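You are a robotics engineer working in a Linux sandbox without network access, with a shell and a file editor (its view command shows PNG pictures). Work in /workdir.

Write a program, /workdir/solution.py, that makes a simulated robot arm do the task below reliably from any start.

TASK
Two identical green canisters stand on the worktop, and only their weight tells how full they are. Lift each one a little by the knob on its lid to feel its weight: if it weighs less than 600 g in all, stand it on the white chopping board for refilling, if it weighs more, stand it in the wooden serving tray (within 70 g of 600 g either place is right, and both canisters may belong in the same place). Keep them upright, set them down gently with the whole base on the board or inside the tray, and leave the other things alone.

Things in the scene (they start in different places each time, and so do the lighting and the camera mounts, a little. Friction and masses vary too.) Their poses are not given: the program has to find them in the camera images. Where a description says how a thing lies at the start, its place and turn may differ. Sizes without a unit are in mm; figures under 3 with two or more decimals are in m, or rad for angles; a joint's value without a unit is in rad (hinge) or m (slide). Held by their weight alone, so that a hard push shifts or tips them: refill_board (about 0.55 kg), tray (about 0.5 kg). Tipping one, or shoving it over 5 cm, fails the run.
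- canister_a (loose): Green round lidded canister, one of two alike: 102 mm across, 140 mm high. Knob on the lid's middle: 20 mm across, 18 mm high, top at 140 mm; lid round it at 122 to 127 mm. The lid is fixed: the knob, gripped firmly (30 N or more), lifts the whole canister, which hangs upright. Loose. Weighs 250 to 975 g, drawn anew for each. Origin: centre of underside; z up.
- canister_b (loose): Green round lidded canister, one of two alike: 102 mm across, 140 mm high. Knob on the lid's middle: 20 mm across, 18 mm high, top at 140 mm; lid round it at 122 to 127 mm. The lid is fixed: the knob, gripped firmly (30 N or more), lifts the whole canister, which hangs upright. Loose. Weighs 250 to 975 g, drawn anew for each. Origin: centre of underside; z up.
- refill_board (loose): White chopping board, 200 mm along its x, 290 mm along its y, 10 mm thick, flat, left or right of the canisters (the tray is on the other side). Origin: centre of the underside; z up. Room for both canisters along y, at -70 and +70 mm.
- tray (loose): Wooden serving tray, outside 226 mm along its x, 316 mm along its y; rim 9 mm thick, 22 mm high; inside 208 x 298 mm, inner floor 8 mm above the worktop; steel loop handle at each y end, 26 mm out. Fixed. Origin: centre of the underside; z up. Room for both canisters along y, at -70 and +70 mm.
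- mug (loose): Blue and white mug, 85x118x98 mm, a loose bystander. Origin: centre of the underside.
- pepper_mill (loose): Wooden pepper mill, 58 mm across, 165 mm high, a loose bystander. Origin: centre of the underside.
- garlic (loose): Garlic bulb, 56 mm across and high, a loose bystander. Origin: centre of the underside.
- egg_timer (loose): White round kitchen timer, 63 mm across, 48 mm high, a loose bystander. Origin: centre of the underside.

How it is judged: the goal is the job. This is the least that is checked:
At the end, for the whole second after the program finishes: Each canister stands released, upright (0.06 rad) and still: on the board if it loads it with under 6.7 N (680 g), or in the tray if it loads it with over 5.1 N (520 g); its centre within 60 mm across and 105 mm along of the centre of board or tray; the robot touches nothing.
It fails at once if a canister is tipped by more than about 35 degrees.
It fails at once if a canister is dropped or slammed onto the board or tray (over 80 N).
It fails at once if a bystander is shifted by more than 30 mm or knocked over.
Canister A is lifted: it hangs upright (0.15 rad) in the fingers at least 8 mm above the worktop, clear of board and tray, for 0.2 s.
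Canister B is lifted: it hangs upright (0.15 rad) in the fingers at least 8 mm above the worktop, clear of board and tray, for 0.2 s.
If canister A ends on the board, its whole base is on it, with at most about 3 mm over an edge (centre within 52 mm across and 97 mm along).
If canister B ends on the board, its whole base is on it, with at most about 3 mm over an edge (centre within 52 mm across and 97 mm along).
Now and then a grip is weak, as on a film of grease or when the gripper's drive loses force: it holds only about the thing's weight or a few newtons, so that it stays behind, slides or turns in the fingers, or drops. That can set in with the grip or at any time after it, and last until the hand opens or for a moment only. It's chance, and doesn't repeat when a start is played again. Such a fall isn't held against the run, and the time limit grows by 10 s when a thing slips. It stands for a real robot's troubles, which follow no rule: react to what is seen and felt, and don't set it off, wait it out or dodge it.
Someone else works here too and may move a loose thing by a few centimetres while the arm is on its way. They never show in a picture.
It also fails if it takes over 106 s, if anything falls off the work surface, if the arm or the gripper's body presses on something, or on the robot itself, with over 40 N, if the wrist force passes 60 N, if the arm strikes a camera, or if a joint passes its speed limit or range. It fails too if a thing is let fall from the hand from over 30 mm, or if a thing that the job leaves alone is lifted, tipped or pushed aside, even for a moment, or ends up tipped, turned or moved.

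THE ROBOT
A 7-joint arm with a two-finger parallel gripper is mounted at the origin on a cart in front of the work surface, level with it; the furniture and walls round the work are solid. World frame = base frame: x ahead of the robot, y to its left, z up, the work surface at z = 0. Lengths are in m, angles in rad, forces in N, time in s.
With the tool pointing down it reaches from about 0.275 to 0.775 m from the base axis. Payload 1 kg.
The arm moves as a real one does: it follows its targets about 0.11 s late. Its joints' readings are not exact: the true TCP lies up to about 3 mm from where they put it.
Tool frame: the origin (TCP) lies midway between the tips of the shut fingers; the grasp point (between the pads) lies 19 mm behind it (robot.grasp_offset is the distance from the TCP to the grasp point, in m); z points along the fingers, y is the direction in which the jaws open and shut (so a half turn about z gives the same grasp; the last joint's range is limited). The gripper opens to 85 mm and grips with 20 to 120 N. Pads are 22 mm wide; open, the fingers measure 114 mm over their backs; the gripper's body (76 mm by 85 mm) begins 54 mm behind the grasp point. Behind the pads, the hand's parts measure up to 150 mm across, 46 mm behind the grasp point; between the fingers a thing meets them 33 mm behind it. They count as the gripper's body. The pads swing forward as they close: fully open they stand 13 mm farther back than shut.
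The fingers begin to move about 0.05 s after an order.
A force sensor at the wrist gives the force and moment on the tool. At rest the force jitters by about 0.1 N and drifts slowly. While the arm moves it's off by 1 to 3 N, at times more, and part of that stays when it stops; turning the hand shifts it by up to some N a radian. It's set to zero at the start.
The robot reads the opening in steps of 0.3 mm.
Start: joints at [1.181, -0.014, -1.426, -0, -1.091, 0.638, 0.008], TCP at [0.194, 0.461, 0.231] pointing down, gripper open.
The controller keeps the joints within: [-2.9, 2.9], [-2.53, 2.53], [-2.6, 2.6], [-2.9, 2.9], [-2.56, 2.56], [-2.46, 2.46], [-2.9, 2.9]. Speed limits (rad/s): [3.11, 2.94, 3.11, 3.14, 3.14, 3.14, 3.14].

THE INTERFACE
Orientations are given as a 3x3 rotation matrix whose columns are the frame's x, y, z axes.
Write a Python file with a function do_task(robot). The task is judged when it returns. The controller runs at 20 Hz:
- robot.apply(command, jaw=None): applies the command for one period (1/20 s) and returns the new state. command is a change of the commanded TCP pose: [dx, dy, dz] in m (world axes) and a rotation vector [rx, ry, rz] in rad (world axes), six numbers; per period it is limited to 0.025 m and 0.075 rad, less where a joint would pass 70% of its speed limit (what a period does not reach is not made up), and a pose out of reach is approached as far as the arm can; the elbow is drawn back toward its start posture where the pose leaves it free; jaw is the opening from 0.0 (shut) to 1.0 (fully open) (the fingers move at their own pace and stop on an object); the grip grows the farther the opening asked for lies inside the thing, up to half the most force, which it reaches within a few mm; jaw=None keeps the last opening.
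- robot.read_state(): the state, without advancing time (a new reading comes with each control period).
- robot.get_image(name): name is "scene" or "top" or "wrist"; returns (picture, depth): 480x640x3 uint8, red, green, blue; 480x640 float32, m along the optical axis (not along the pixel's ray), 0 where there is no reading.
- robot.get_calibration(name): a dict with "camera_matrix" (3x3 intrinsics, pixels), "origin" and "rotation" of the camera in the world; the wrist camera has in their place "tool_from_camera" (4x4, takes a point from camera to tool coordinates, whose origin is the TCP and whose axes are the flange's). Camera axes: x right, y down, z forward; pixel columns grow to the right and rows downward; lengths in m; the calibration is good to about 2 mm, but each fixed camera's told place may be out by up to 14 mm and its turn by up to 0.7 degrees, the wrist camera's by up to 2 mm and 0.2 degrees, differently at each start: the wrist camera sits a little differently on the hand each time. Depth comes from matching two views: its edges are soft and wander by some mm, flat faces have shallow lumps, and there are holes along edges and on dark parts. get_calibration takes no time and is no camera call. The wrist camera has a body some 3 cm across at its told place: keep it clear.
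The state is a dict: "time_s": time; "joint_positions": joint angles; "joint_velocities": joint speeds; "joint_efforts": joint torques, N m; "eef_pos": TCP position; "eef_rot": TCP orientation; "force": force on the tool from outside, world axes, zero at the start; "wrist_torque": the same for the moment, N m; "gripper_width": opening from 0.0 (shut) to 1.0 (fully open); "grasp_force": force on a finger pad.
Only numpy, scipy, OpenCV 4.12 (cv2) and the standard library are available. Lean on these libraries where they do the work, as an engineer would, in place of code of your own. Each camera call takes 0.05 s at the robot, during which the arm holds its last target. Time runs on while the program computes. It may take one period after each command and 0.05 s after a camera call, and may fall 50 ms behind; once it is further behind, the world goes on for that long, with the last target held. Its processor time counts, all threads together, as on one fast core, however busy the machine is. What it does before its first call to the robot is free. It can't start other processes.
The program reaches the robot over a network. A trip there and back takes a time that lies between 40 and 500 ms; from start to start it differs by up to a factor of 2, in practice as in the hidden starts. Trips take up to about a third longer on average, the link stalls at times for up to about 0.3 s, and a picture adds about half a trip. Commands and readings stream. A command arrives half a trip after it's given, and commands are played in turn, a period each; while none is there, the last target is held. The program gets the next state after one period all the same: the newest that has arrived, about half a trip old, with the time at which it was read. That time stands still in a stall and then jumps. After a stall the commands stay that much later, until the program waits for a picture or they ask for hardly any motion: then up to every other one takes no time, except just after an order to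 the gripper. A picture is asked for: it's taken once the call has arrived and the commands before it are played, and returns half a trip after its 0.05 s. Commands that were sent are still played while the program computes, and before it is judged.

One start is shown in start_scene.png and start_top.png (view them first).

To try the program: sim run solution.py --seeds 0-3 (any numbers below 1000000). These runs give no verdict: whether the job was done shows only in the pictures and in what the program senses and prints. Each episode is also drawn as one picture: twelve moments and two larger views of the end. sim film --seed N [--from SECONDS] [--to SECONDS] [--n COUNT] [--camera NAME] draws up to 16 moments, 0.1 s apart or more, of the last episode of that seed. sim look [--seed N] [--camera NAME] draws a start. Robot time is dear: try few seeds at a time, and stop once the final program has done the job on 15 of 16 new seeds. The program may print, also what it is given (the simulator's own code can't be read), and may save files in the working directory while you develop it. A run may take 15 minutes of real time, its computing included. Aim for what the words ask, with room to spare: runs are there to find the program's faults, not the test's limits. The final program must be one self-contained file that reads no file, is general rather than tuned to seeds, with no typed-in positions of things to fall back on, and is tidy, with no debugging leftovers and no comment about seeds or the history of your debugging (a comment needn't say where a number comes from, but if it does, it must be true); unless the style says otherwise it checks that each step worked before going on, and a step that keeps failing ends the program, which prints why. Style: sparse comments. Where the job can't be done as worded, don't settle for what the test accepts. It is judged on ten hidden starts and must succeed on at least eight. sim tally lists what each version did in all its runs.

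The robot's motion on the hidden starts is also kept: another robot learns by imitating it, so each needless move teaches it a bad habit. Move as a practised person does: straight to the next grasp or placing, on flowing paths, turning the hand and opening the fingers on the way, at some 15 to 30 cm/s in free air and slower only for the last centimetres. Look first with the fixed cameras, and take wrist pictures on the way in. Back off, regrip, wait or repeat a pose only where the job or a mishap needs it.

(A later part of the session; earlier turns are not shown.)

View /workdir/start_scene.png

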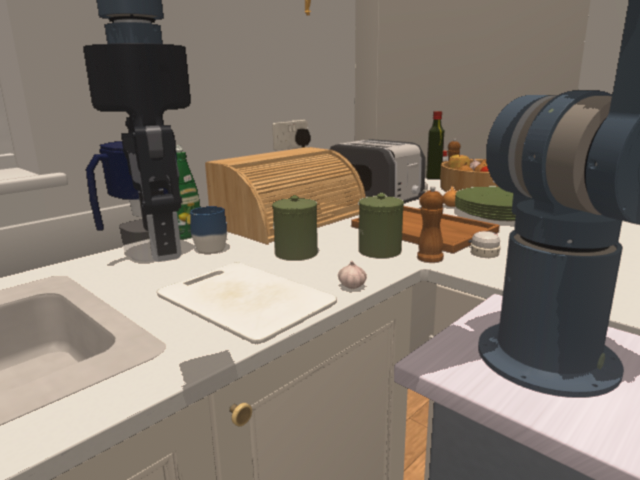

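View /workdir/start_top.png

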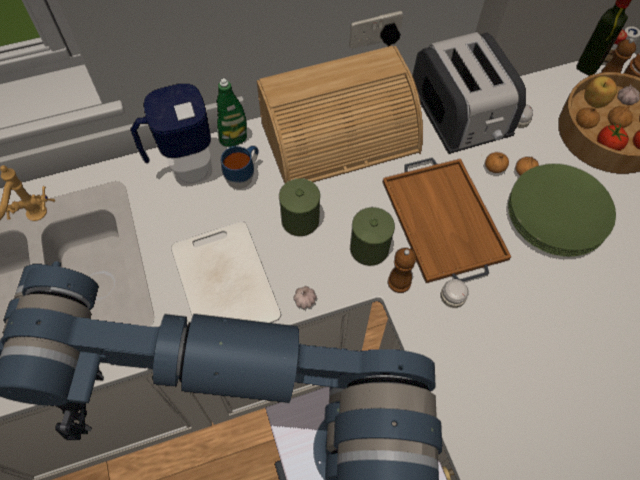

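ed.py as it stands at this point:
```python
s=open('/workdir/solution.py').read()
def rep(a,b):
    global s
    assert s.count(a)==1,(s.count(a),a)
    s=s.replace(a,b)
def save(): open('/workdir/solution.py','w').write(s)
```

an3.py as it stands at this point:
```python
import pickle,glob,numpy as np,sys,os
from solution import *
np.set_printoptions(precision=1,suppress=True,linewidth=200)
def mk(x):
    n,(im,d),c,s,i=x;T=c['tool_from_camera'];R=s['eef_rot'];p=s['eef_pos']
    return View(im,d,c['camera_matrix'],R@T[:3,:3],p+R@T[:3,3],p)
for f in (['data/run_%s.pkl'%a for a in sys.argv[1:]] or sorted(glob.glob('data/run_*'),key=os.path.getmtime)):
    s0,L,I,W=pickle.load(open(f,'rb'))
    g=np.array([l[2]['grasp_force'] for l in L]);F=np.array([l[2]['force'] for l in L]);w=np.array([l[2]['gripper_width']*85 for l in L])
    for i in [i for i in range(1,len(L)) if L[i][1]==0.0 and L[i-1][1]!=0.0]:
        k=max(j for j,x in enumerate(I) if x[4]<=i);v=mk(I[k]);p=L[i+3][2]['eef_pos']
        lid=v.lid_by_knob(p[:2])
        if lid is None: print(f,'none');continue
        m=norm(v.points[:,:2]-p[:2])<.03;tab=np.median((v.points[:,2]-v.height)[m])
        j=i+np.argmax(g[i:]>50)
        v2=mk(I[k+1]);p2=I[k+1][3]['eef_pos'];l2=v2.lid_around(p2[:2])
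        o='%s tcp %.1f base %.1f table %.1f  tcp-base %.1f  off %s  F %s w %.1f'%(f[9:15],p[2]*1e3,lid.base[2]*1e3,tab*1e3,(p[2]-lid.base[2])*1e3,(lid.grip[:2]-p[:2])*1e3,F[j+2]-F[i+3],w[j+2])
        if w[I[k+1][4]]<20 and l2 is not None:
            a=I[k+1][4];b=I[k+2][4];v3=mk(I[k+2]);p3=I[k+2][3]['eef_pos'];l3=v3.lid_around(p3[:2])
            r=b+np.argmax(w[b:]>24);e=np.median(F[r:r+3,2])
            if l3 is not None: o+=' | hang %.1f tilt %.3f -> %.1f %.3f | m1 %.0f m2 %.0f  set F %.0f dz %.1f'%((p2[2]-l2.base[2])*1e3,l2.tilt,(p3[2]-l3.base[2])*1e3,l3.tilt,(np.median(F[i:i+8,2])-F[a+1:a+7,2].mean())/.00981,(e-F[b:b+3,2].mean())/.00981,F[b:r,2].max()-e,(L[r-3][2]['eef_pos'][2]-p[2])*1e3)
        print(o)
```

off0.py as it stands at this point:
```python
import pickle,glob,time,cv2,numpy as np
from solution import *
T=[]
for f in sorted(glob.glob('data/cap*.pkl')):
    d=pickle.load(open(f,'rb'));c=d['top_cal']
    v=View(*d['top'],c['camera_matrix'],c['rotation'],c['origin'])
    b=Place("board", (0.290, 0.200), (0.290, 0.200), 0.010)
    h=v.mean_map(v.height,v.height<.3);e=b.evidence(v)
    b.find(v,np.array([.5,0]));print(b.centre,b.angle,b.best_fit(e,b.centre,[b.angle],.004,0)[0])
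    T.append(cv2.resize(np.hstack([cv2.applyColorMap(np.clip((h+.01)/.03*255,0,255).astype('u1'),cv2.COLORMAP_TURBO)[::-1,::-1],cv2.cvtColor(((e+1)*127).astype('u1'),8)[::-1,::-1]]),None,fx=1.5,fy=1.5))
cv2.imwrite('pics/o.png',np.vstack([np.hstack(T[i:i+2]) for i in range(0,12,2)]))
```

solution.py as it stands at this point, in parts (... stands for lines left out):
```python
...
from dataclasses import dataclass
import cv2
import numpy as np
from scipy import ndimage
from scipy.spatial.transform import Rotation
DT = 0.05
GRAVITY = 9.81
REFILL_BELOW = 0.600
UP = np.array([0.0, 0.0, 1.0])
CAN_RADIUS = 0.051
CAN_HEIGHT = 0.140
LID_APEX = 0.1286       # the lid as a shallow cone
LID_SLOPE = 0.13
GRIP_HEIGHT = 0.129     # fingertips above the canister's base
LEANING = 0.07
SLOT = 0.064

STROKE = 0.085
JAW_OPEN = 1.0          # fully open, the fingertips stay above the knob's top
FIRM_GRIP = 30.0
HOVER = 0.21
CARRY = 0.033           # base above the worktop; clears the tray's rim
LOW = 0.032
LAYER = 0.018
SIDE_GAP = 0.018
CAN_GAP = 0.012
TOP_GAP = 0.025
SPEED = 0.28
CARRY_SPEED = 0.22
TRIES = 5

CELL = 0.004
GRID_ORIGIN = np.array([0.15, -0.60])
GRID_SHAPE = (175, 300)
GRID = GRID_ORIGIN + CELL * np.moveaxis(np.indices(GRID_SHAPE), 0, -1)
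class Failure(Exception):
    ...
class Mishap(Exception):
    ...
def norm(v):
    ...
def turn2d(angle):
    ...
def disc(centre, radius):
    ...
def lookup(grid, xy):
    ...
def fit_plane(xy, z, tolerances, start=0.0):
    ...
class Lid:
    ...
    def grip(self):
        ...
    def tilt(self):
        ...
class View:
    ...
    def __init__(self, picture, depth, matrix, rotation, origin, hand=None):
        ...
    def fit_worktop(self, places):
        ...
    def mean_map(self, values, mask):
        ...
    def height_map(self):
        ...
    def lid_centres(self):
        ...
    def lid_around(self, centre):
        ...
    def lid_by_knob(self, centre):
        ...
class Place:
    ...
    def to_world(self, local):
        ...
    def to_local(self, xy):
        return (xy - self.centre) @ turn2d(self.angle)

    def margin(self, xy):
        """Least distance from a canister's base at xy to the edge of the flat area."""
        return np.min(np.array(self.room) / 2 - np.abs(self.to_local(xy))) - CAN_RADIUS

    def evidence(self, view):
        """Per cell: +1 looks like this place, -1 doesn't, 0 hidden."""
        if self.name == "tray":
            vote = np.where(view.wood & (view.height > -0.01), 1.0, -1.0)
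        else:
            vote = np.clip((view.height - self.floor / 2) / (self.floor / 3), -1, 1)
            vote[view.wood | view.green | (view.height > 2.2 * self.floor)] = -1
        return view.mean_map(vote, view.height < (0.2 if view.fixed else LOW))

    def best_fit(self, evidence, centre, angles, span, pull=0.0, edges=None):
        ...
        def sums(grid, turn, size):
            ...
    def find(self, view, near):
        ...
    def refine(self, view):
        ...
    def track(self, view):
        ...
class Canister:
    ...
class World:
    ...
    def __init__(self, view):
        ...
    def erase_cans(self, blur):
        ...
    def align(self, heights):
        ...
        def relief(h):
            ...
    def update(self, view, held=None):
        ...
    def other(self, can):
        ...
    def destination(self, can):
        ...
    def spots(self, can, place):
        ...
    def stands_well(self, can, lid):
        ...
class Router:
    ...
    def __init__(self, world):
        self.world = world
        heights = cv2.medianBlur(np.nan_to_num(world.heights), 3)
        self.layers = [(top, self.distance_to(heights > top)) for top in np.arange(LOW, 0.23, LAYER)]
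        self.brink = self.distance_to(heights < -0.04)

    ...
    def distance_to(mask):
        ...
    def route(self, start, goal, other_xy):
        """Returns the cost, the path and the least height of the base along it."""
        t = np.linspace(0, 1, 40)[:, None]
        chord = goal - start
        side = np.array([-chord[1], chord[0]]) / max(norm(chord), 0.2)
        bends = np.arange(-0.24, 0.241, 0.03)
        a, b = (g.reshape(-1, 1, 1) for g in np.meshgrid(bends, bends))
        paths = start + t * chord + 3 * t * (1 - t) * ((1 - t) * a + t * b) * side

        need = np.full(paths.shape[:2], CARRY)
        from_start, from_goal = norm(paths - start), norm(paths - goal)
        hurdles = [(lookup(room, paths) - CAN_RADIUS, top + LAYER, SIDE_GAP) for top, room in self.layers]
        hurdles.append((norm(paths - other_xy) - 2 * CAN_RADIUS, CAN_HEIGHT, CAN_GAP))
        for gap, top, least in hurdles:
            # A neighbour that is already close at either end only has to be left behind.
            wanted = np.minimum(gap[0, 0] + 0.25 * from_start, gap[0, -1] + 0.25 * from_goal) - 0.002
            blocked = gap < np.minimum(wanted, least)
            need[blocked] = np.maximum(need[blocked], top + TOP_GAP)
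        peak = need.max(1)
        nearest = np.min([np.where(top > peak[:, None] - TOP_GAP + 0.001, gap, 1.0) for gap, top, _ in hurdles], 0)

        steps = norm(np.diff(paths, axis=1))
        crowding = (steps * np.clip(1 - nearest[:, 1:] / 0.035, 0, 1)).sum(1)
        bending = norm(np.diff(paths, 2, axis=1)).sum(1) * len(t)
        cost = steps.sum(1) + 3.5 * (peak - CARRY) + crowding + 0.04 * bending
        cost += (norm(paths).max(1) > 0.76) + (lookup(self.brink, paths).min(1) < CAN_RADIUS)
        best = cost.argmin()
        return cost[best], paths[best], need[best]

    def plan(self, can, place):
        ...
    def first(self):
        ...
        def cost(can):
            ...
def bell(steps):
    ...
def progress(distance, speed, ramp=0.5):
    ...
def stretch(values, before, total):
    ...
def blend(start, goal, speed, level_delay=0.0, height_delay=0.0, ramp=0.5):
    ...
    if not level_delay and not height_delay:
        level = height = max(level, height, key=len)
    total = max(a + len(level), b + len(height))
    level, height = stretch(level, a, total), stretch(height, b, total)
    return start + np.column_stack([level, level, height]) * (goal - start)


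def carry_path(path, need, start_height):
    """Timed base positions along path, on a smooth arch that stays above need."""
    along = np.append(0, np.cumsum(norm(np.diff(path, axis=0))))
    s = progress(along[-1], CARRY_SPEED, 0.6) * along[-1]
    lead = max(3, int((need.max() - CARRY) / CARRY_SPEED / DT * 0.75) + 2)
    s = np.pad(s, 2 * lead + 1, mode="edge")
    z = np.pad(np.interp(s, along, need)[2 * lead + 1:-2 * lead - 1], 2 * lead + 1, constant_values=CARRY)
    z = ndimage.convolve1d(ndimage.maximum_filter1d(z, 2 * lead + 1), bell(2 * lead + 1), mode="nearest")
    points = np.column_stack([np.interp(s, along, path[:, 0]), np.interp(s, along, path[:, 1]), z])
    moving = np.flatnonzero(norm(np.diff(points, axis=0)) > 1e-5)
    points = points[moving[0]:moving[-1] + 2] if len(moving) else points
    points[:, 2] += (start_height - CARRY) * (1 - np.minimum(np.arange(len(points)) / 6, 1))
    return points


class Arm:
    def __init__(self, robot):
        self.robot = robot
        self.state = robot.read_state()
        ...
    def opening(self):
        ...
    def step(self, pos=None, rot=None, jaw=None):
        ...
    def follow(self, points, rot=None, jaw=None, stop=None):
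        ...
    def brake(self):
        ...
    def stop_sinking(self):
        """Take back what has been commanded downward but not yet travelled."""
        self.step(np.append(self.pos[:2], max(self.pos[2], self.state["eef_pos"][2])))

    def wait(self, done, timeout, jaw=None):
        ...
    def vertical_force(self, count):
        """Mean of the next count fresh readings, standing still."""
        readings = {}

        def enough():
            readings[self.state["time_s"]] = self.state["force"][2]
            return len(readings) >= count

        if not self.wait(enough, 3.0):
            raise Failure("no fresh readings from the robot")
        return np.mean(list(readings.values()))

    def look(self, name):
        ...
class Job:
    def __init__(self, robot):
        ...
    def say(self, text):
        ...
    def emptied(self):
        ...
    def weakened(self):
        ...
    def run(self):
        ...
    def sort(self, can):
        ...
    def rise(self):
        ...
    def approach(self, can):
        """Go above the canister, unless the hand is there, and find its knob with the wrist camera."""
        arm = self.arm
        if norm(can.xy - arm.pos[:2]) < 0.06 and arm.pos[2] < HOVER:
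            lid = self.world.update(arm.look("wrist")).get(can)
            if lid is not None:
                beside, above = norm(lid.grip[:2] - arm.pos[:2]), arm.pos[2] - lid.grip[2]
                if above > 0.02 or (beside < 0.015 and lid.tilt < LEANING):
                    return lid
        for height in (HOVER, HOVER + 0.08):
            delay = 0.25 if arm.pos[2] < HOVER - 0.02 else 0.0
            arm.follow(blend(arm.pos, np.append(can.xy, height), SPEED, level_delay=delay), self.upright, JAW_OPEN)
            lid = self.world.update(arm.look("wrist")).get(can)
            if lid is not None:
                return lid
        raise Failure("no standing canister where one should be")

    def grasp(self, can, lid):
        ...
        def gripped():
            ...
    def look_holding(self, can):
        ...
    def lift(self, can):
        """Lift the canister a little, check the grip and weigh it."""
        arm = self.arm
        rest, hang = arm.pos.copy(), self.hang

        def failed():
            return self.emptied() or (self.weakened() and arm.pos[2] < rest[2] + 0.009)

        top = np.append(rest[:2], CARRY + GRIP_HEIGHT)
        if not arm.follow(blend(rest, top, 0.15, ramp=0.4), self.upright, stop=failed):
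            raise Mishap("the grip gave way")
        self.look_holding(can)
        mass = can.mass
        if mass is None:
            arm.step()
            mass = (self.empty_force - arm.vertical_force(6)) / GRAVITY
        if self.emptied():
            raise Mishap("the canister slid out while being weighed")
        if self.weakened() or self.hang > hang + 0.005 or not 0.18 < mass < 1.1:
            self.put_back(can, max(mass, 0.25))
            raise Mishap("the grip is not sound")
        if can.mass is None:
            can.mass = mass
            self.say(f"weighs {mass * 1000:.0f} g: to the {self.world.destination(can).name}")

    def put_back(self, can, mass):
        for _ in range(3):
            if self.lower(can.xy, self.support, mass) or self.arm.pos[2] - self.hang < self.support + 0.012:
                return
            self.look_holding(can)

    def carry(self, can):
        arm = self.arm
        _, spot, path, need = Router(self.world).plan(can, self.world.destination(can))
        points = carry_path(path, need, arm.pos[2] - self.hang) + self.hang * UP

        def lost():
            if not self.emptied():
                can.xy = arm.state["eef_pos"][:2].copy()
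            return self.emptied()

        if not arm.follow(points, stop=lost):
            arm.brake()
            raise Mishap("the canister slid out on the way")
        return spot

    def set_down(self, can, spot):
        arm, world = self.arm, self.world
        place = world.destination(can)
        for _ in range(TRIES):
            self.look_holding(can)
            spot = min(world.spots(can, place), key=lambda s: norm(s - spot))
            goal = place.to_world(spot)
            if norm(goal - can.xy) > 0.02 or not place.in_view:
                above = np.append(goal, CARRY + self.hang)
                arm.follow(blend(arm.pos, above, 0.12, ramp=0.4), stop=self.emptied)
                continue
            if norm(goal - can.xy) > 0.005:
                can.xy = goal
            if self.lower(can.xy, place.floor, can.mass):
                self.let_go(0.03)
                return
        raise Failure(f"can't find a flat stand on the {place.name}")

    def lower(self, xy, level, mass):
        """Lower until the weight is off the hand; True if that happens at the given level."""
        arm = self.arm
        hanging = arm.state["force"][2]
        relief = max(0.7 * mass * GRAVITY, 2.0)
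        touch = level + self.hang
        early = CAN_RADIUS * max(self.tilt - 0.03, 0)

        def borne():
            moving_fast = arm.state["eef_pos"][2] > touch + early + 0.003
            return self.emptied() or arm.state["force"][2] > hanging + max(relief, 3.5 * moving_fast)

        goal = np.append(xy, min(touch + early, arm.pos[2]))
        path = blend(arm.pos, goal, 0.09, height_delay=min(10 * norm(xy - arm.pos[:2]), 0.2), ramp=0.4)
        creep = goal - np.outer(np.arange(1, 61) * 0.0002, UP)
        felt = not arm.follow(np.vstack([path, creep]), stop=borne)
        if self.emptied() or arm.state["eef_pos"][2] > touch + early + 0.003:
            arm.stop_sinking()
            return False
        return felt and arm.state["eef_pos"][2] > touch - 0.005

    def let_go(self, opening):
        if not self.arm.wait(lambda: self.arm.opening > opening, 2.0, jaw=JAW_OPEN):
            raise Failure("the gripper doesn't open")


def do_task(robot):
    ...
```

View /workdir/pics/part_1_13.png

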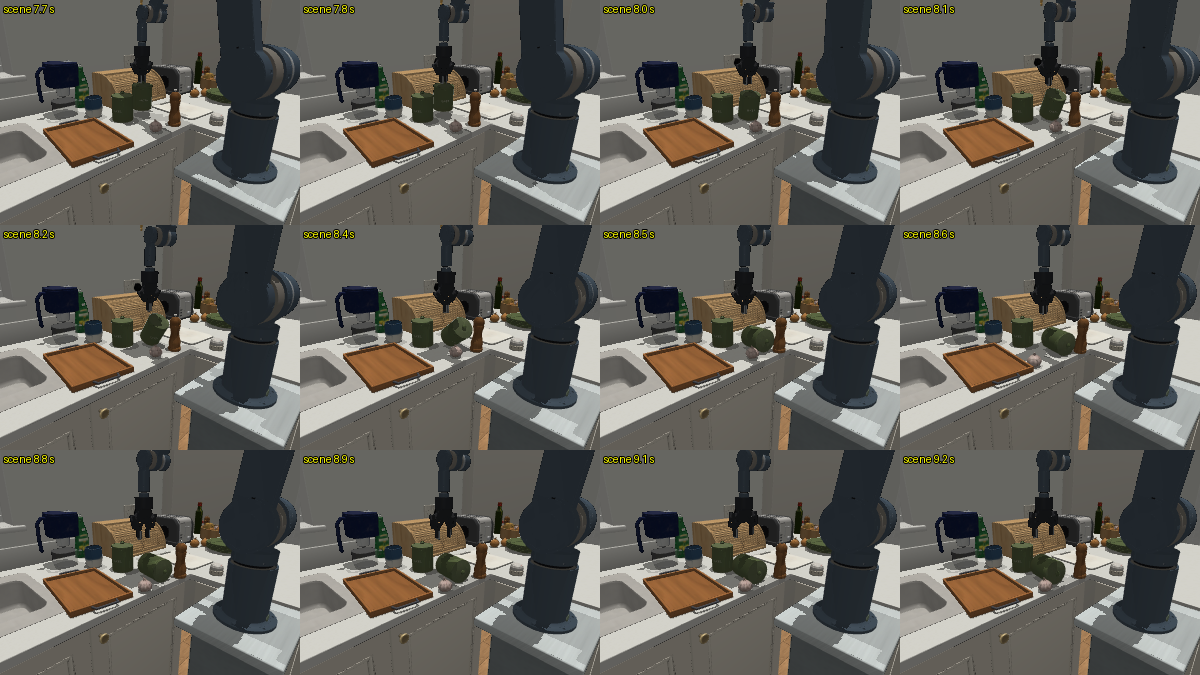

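```bash
cd /workdir; python3 - <<'E'
from ed import *
rep('''CARRY = 0.033           # base above the worktop; clears the tray's rim
''','''SKIM = 0.018            # a canister that slips from higher up tends to topple
CARRY = 0.033           # clears the tray's rim
''')
rep("CARRY_SPEED = 0.22","CARRY_SPEED = 0.18")
rep('''    def evidence(self, view):''','''    def distance(self, xy):
        return norm(np.maximum(np.abs(self.to_local(xy)) - np.array(self.size) / 2, 0))

    def evidence(self, view):''')
rep('''        self.brink =''','''        self.bumps = self.distance_to(heights > 0.014)
        self.brink =''')
rep('''        return cost[best], paths[best], need[best]
''','''        return cost[best], paths[best], np.where(need[best] > CARRY, need[best], self.skim(paths[best]))

    def skim(self, path):
        """Height of the base where only low things lie under the path."""
        near = CAN_RADIUS + SIDE_GAP
        rim = np.minimum(lookup(self.bumps, path), self.world.tray.distance(path)) < near
        board = self.world.board.distance(path) < near
        return np.select([rim, board], [CARRY, self.world.board.floor + 0.015], SKIM)
''')
a=s.index('def carry_path');b=s.index('class Arm')
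rep(s[a:b],'''def carry_path(path, need, start_height):
    """Timed base positions along path, on a smooth arch that stays above need."""
    along = np.append(0, np.cumsum(norm(np.diff(path, axis=0))))
    s = progress(along[-1], CARRY_SPEED, 0.6) * along[-1]
    window = 2 * int(0.6 * max(need.max() - CARRY, 0) / CARRY_SPEED / DT) + 9
    z = np.pad(np.interp(s, along, need), window, constant_values=(start_height, need[-1]))
    z = ndimage.convolve1d(ndimage.maximum_filter1d(z, window), bell(window), mode="nearest")
    s = np.pad(s, window, mode="edge")
    points = np.column_stack([np.interp(s, along, path[:, 0]), np.interp(s, along, path[:, 1]), z])
    moving = np.flatnonzero(norm(np.diff(points, axis=0)) > 1e-5)
    return points[moving[0] + 1:moving[-1] + 2] if len(moving) else points[-1:]


''')
rep("top = np.append(rest[:2], CARRY + GRIP_HEIGHT)","top = np.append(rest[:2], self.support + SKIM + GRIP_HEIGHT)")
rep("blend(rest, top, 0.15, ramp=0.4)","blend(rest, top, 0.12, ramp=0.4)")
rep("arm.pos[2] < rest[2] + 0.009","arm.pos[2] < rest[2] + 0.006")
rep("arm.follow(blend(arm.pos, above, 0.12, ramp=0.4), stop","arm.follow(blend(arm.pos, above, 0.12, level_delay=0.15, ramp=0.4), stop")
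rep("self.support + 0.012:","self.support + 0.005:")
rep("if above > 0.02 or","if above > 0.015 or")
rep('''points = carry_path(path, need, arm.pos[2] - self.hang) + self.hang * UP''','''points = carry_path(path, need, arm.pos[2] - self.hang) + self.hang * UP''')
save()
E
sed -i 's/lambda k:k>9/lambda k:k>11/; s/lambda k:k>6/lambda k:k>5/' inj.txt
cat solution.py inj.txt wrap.txt > devinj.py; sim run devinj.py --seeds 13-14 | tee out.txt;  python3 plot.py $(grep ' log' out.txt | awk '{print $2}')
```

View /workdir/pics/p.png

```text
seed 13: stopped at 28.17 s: the force at the wrist passed 60 N (28.17 s, 0.3 s of it while the program computed)
  peaks (forces smoothed over 0.04 s; joint_speed as a share of its limit): {'wrist_N': 61.64, 'joint_speed': 0.24}; upsets: ['canister_a was moved 32 mm at 2.6 s']
  printed:
       grasp [ 0.574 -0.114  0.001] tilt 0.00
      7.1 s  weighs 874 g: to the tray
      8.3 s  mishap: the canister slid out on the way
       grasp [ 0.556 -0.123  0.001] tilt 0.01
     18.7 s  placed, 34 mm from the tray's edge
       grasp [ 0.581  0.003 -0.   ] tilt 0.01
     24.5 s  weighs 360 g: to the board
seed 14: ran (26.95 s, 0.4 s of it while the program computed)
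  peaks (forces smoothed over 0.04 s; joint_speed as a share of its limit): {'wrist_N': 12.57, 'joint_speed': 0.22}
  printed:
       grasp [ 0.596 -0.154  0.001] tilt 0.01
      6.8 s  weighs 969 g: to the tray
      7.9 s  mishap: the canister slid out on the way
       grasp [ 0.604 -0.159  0.001] tilt 0.00
     16.1 s  placed, 34 mm from the tray's edge
       grasp [ 0.61  -0.016 -0.   ] tilt 0.00
     21.1 s  weighs 720 g: to the tray
     23.8 s  mishap: the canister slid out of the fingers
     24.7 s  placed, 46 mm from the tray's edge
     25.5 s  both canisters are in place
    log 221185
seed 13 drawn, picture: /workdir/pics/film_42_13.png
seed 14 drawn, picture: /workdir/pics/film_42_14.png
2 run
```

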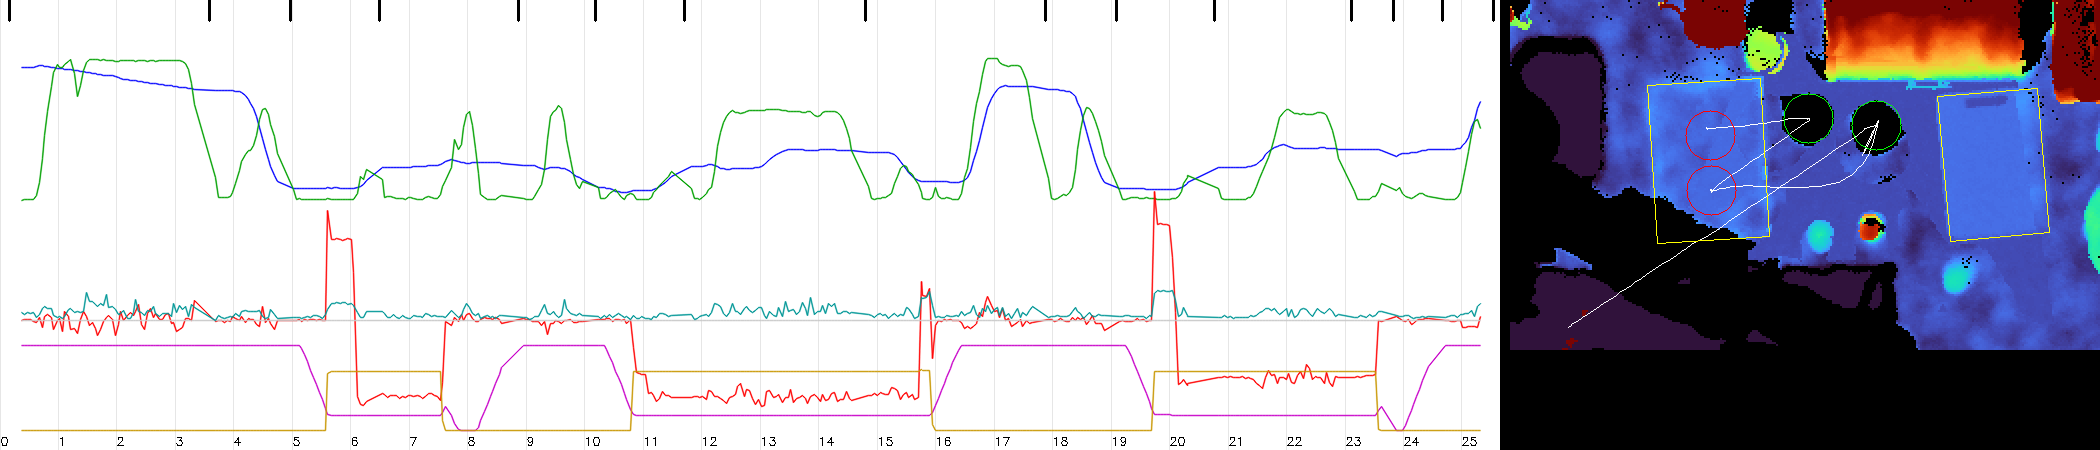

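```bash
cd /workdir; python3 - <<'E'
from ed import *
a=s.index('    def lower(');b=s.index('    def let_go')
rep(s[a:b],'''    def lower(self, xy, level, mass):
        """Lower until the weight is off the hand; True if that happens at the given level."""
        arm = self.arm
        relieved = arm.state["force"][2] + max(0.7 * mass * GRAVITY, 2.0)
        firm = not self.weakened()
        touch = level + self.hang
        early = CAN_RADIUS * max(self.tilt - 0.03, 0)

        def lost():
            return self.emptied() or (firm and self.weakened())

        # Slow enough to stop before shut fingers ram the knob, should the canister slip out now.
        goal = np.append(xy, min(touch + early, arm.pos[2]))
        path = blend(arm.pos, goal, 0.05, height_delay=min(10 * norm(xy - arm.pos[:2]), 0.2), ramp=0.3)
        creep = goal - np.outer(np.arange(1, 61) * 0.0002, UP)
        felt = not arm.follow(np.vstack([path, creep]), stop=lambda: lost() or arm.state["force"][2] > relieved)
        if lost() or arm.state["eef_pos"][2] > touch + early + 0.003:
            arm.stop_sinking()
            return False
        return felt and arm.state["eef_pos"][2] > touch - 0.005

''')
rep('''max(self.pos[2], self.state["eef_pos"][2])))''','''self.state["eef_pos"][2] + 0.003))''')
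rep('''"""Take back what has been commanded downward but not yet travelled."""''','''"""Take back the downward travel that is still under way."""''')
save()
E
python3 - <<'E'
s=open('/workdir/inj.txt').read()
s=s.replace("Job.carry=carry;","")
s=s.replace("if 'l' in _done or all(c.place is None for c in self.world.cans): return _lower(self,*a)\n    _done.add('l'); return _blip(self,lambda k:k>5,_lower,*a)",
"n=sum(c.place is not None for c in self.world.cans)\n    if n in _done: return _lower(self,*a)\n    _done.add(n); z=a[1]+self.hang+(0.009,0.006)[n]; return _blip(self,lambda k:self.arm.pos[2]<z,_lower,*a)")
open('/workdir/inj2.txt','w').write(s)
E
cat solution.py inj2.txt wrap.txt > devinj.py; sim run devinj.py --seeds 11,13 | tee out.txt;  python3 plot.py $(grep ' log' out.txt | awk '{print $2}')
```

View /workdir/pics/p.png

```text
seed 11: ran (22.76 s, 0.3 s of it while the program computed)
  peaks (forces smoothed over 0.04 s; joint_speed as a share of its limit): {'wrist_N': 34.72, 'joint_speed': 0.23}
  printed:
       grasp [ 0.572 -0.197 -0.002] tilt 0.00
      7.2 s  weighs 293 g: to the board
      9.7 s  mishap: the canister slid out of the fingers
     10.6 s  placed, 40 mm from the board's edge
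       grasp [ 0.573 -0.044 -0.004] tilt 0.00
     15.9 s  weighs 567 g: to the board
     19.5 s  mishap: the canister slid out of the fingers
     20.3 s  placed, 26 mm from the board's edge
     21.3 s  both canisters are in place
    log 223202
seed 13: ran (26.92 s, 0.3 s of it while the program computed)
  peaks (forces smoothed over 0.04 s; joint_speed as a share of its limit): {'wrist_N': 36.38, 'joint_speed': 0.21}; upsets: ['canister_a was moved 32 mm at 2.6 s']
  printed:
       grasp [ 0.575 -0.114  0.001] tilt 0.00
      7.1 s  weighs 857 g: to the tray
     12.2 s  mishap: the canister slid out of the fingers
     13.2 s  placed, 26 mm from the tray's edge
       grasp [ 0.582  0.003 -0.001] tilt 0.01
     18.8 s  weighs 351 g: to the board
     24.2 s  placed, 49 mm from the board's edge
     25.5 s  both canisters are in place
    log 196115
seed 11 drawn, picture: /workdir/pics/film_44_11.png
seed 13 drawn, picture: /workdir/pics/film_44_13.png
2 run
```

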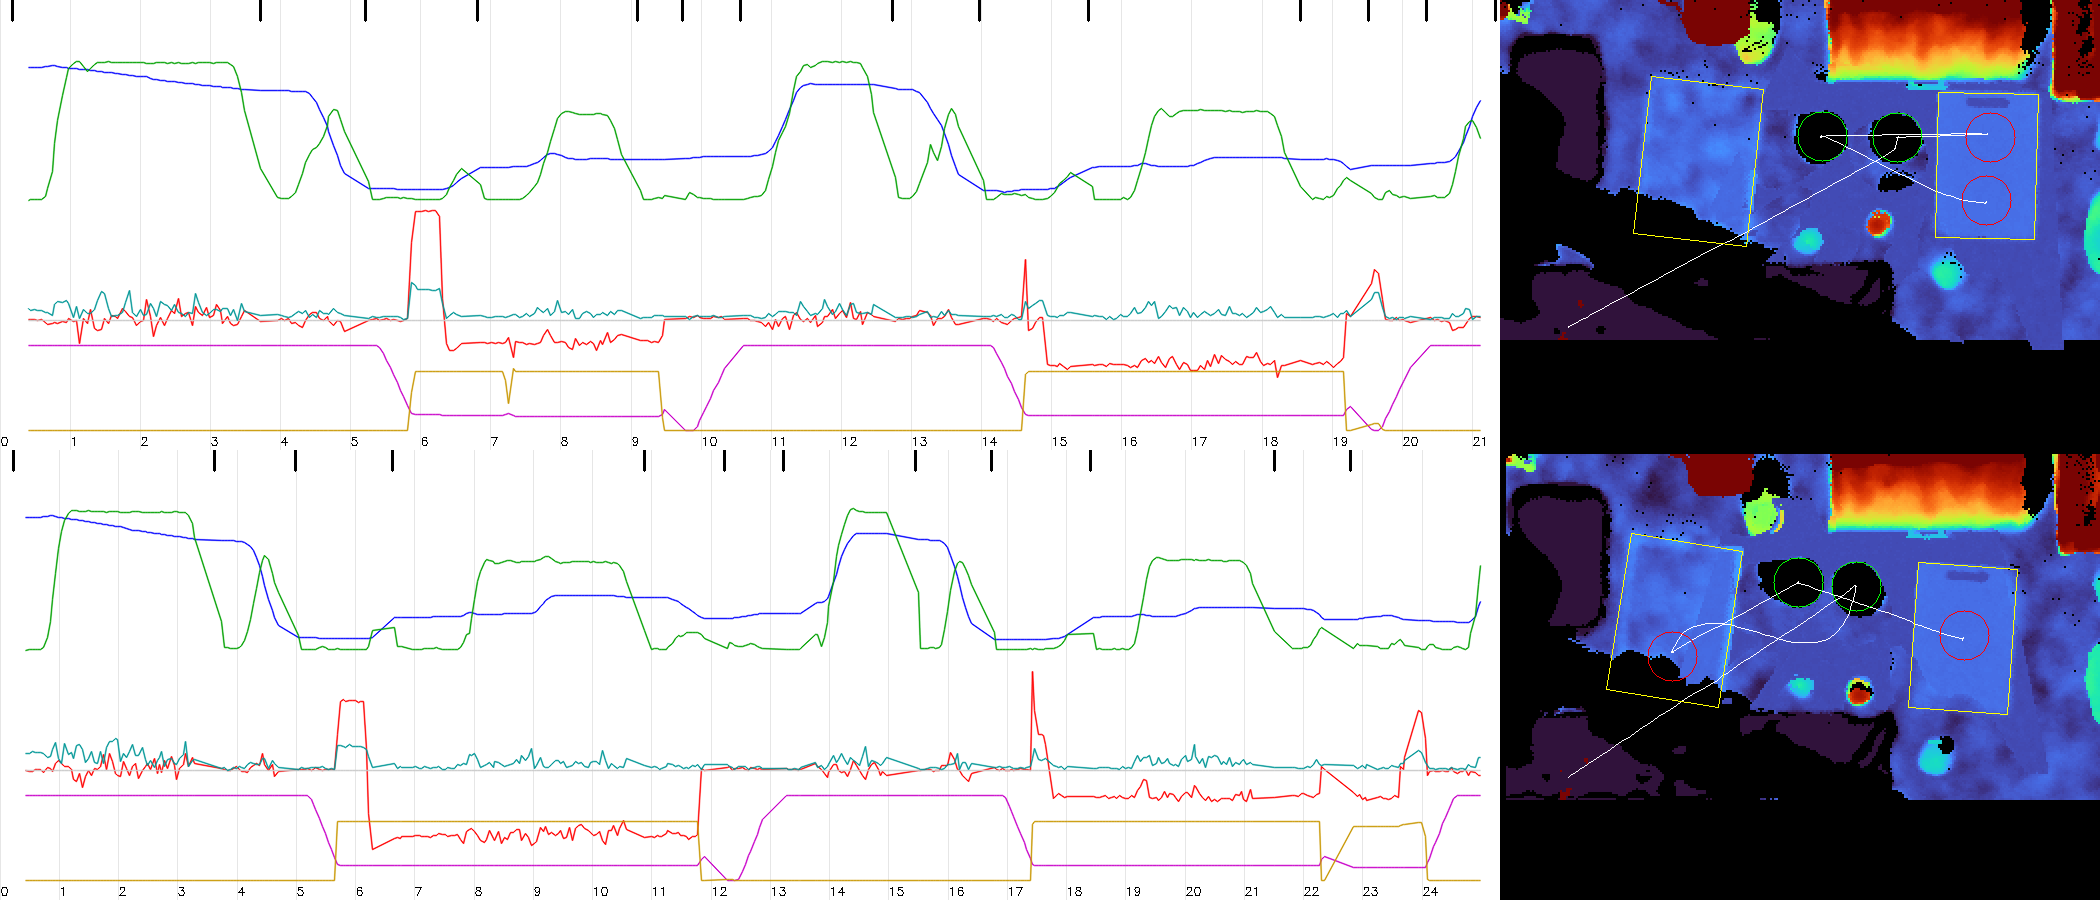

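```bash
cd /workdir; python3 - <<'E'
from ed import *
a=s.index('        bends = np.arange');b=s.index('        need = np.full')
rep(s[a:b],'''        # Cubic curves; the inner control points lie a, b to the side and lag behind by early.
        a, b, early = (g.reshape(-1, 1, 1) for g in np.meshgrid(
            np.arange(-0.24, 0.241, 0.03), np.arange(-0.2, 0.201, 0.04), (0.0, 0.25)))
        paths = start + t * chord + 3 * t * (1 - t) * (((1 - t) * a + t * b) * side - early * chord)

''')
rep('''        bending = norm(np.diff(paths, 2, axis=1)).sum(1) * len(t)
        cost = steps.sum(1) + 3.5 * (peak - CARRY) + crowding + 0.04 * bending
''','''        heading = np.unwrap(np.arctan2(*np.moveaxis(np.diff(paths, axis=1), -1, 0)))
        turning = np.abs(np.diff(heading)).sum(1)
        cost = steps.sum(1) + 3.5 * (peak - CARRY) + crowding + 0.04 * turning
''')
rep('"""Mean of the next count','"""Median of the next count')
rep("return np.mean(list(readings.values()))","return np.median(list(readings.values()))")
rep('''            arm.step()
            mass = (self.empty_force - arm.vertical_force(6))''','''            mass = (self.empty_force - arm.vertical_force(7))''')
save()
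E
cat > off3.py <<'E'
import pickle,glob,numpy as np,sys,os,cv2,time
from solution import *
def mk(x):
    n,(im,d),c,s,i=x
    if n=='top': return View(im,d,c['camera_matrix'],c['rotation'],c['origin'])
    T=c['tool_from_camera'];R=s['eef_rot'];p=s['eef_pos']
    return View(im,d,c['camera_matrix'],R@T[:3,:3],p+R@T[:3,3],p)
T=[]
def q(xy): return np.stack([600-1-(xy[...,1]+.6)/.002,350-1-(xy[...,0]-.15)/.002],-1).astype('i4')
for f in sorted(glob.glob('data/run_*')):
    s0,L,I,W=pickle.load(open(f,'rb'))
    w=World(mk(I[0]));t=time.time();fi=Router(w).first();t=time.time()-t;w.update(mk(I[1]));w.update(mk(I[2]));r=Router(w)
    H=w.heights;m=cv2.applyColorMap(np.clip(np.nan_to_num(H)/.18*255+20,0,255).astype('u1'),cv2.COLORMAP_TURBO);m[np.isnan(H)]=0
    m=cv2.resize(m[::-1,::-1],None,fx=2,fy=2,interpolation=0);o=f[9:15]+' %.2f'%t
    for c in w.cans:
        cv2.circle(m,tuple(map(int,q(c.xy))),25,(0,255,0))
        for p in (w.board,w.tray):
            _,sp,path,need=r.plan(c,p);P=carry_path(path,need,SKIM)
            v=np.diff(P,axis=0)/DT;a=np.diff(v,axis=0)/DT
            near=norm(P[:,:2]-w.other(c).xy)<.102
            if c is fi or need.max()>.1: o+=' | %s%.0f T%.1f v%.2f a%.1f'%('*' if c is fi else '',need.max()*1e3,len(P)*DT,norm(v).max(),norm(a).max())+(' over %.0f'%(P[near,2].min()*1e3) if near.any() else '')
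            if c is fi:
                for x in P: cv2.circle(m,tuple(map(int,q(x))),1,(255,255,255) if x[2]<.02 else (0,255,255) if x[2]<.035 else (0,0,255),-1)
    print(o);T.append(m[:300,80:580])
T+=[T[0]*0]*(-len(T)%4)
cv2.imwrite('pics/o.png',np.vstack([np.hstack(T[i:i+4]) for i in range(0,len(T),4)]))
E
python3 off3.py
```

View /workdir/pics/o.png

```text
190402 0.09 | *33 T2.7 v0.18 a0.6 | *33 T1.8 v0.18 a0.6
192916 0.09 | *33 T2.8 v0.19 a0.6 | *33 T1.8 v0.18 a0.6
196115 0.09 | 165 T3.8 v0.28 a0.8 over 165 | *25 T1.8 v0.17 a0.6 | *33 T3.0 v0.19 a0.6
196690 0.09 | 165 T3.7 v0.23 a0.8 over 165 | *25 T1.7 v0.18 a0.6 | *75 T3.5 v0.21 a0.6
200520 0.09 | *25 T2.0 v0.18 a0.6 | *33 T2.4 v0.19 a0.6 | 111 T3.7 v0.22 a0.6
201212 0.09 | 165 T3.5 v0.28 a0.7 over 165 | *25 T1.7 v0.17 a0.6 | *33 T2.8 v0.19 a0.6
206539 0.09 | 165 T3.9 v0.27 a0.8 over 165 | *33 T2.4 v0.18 a0.6 | *33 T2.2 v0.19 a0.6
207235 0.09 | *75 T3.0 v0.21 a0.8 | *33 T2.3 v0.17 a0.6
211859 0.09 | *33 T2.9 v0.19 a0.6 | *33 T1.9 v0.18 a0.6
215515 0.08 | *33 T3.1 v0.19 a0.6 | *33 T1.8 v0.18 a0.6
217091 0.08 | *25 T2.7 v0.18 a0.6 | *33 T1.8 v0.18 a0.6
219383 0.09 | 165 T3.5 v0.28 a0.8 over 165 | *33 T2.1 v0.18 a0.6 | *93 T4.0 v0.23 a0.6
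219757 0.09 | *33 T2.7 v0.18 a0.6 | *33 T1.9 v0.18 a0.6
221062 0.09 | *25 T1.7 v0.18 a0.6 | *33 T2.6 v0.19 a0.6 | 165 T3.7 v0.28 a0.8 over 165
221185 0.09 | *33 T1.8 v0.18 a0.6 | *33 T2.7 v0.19 a0.6 | 165 T3.8 v0.28 a0.8 over 165
223202 0.10 | 165 T3.6 v0.24 a0.8 over 165 | *25 T1.7 v0.17 a0.6 | *75 T3.1 v0.24 a0.7
```

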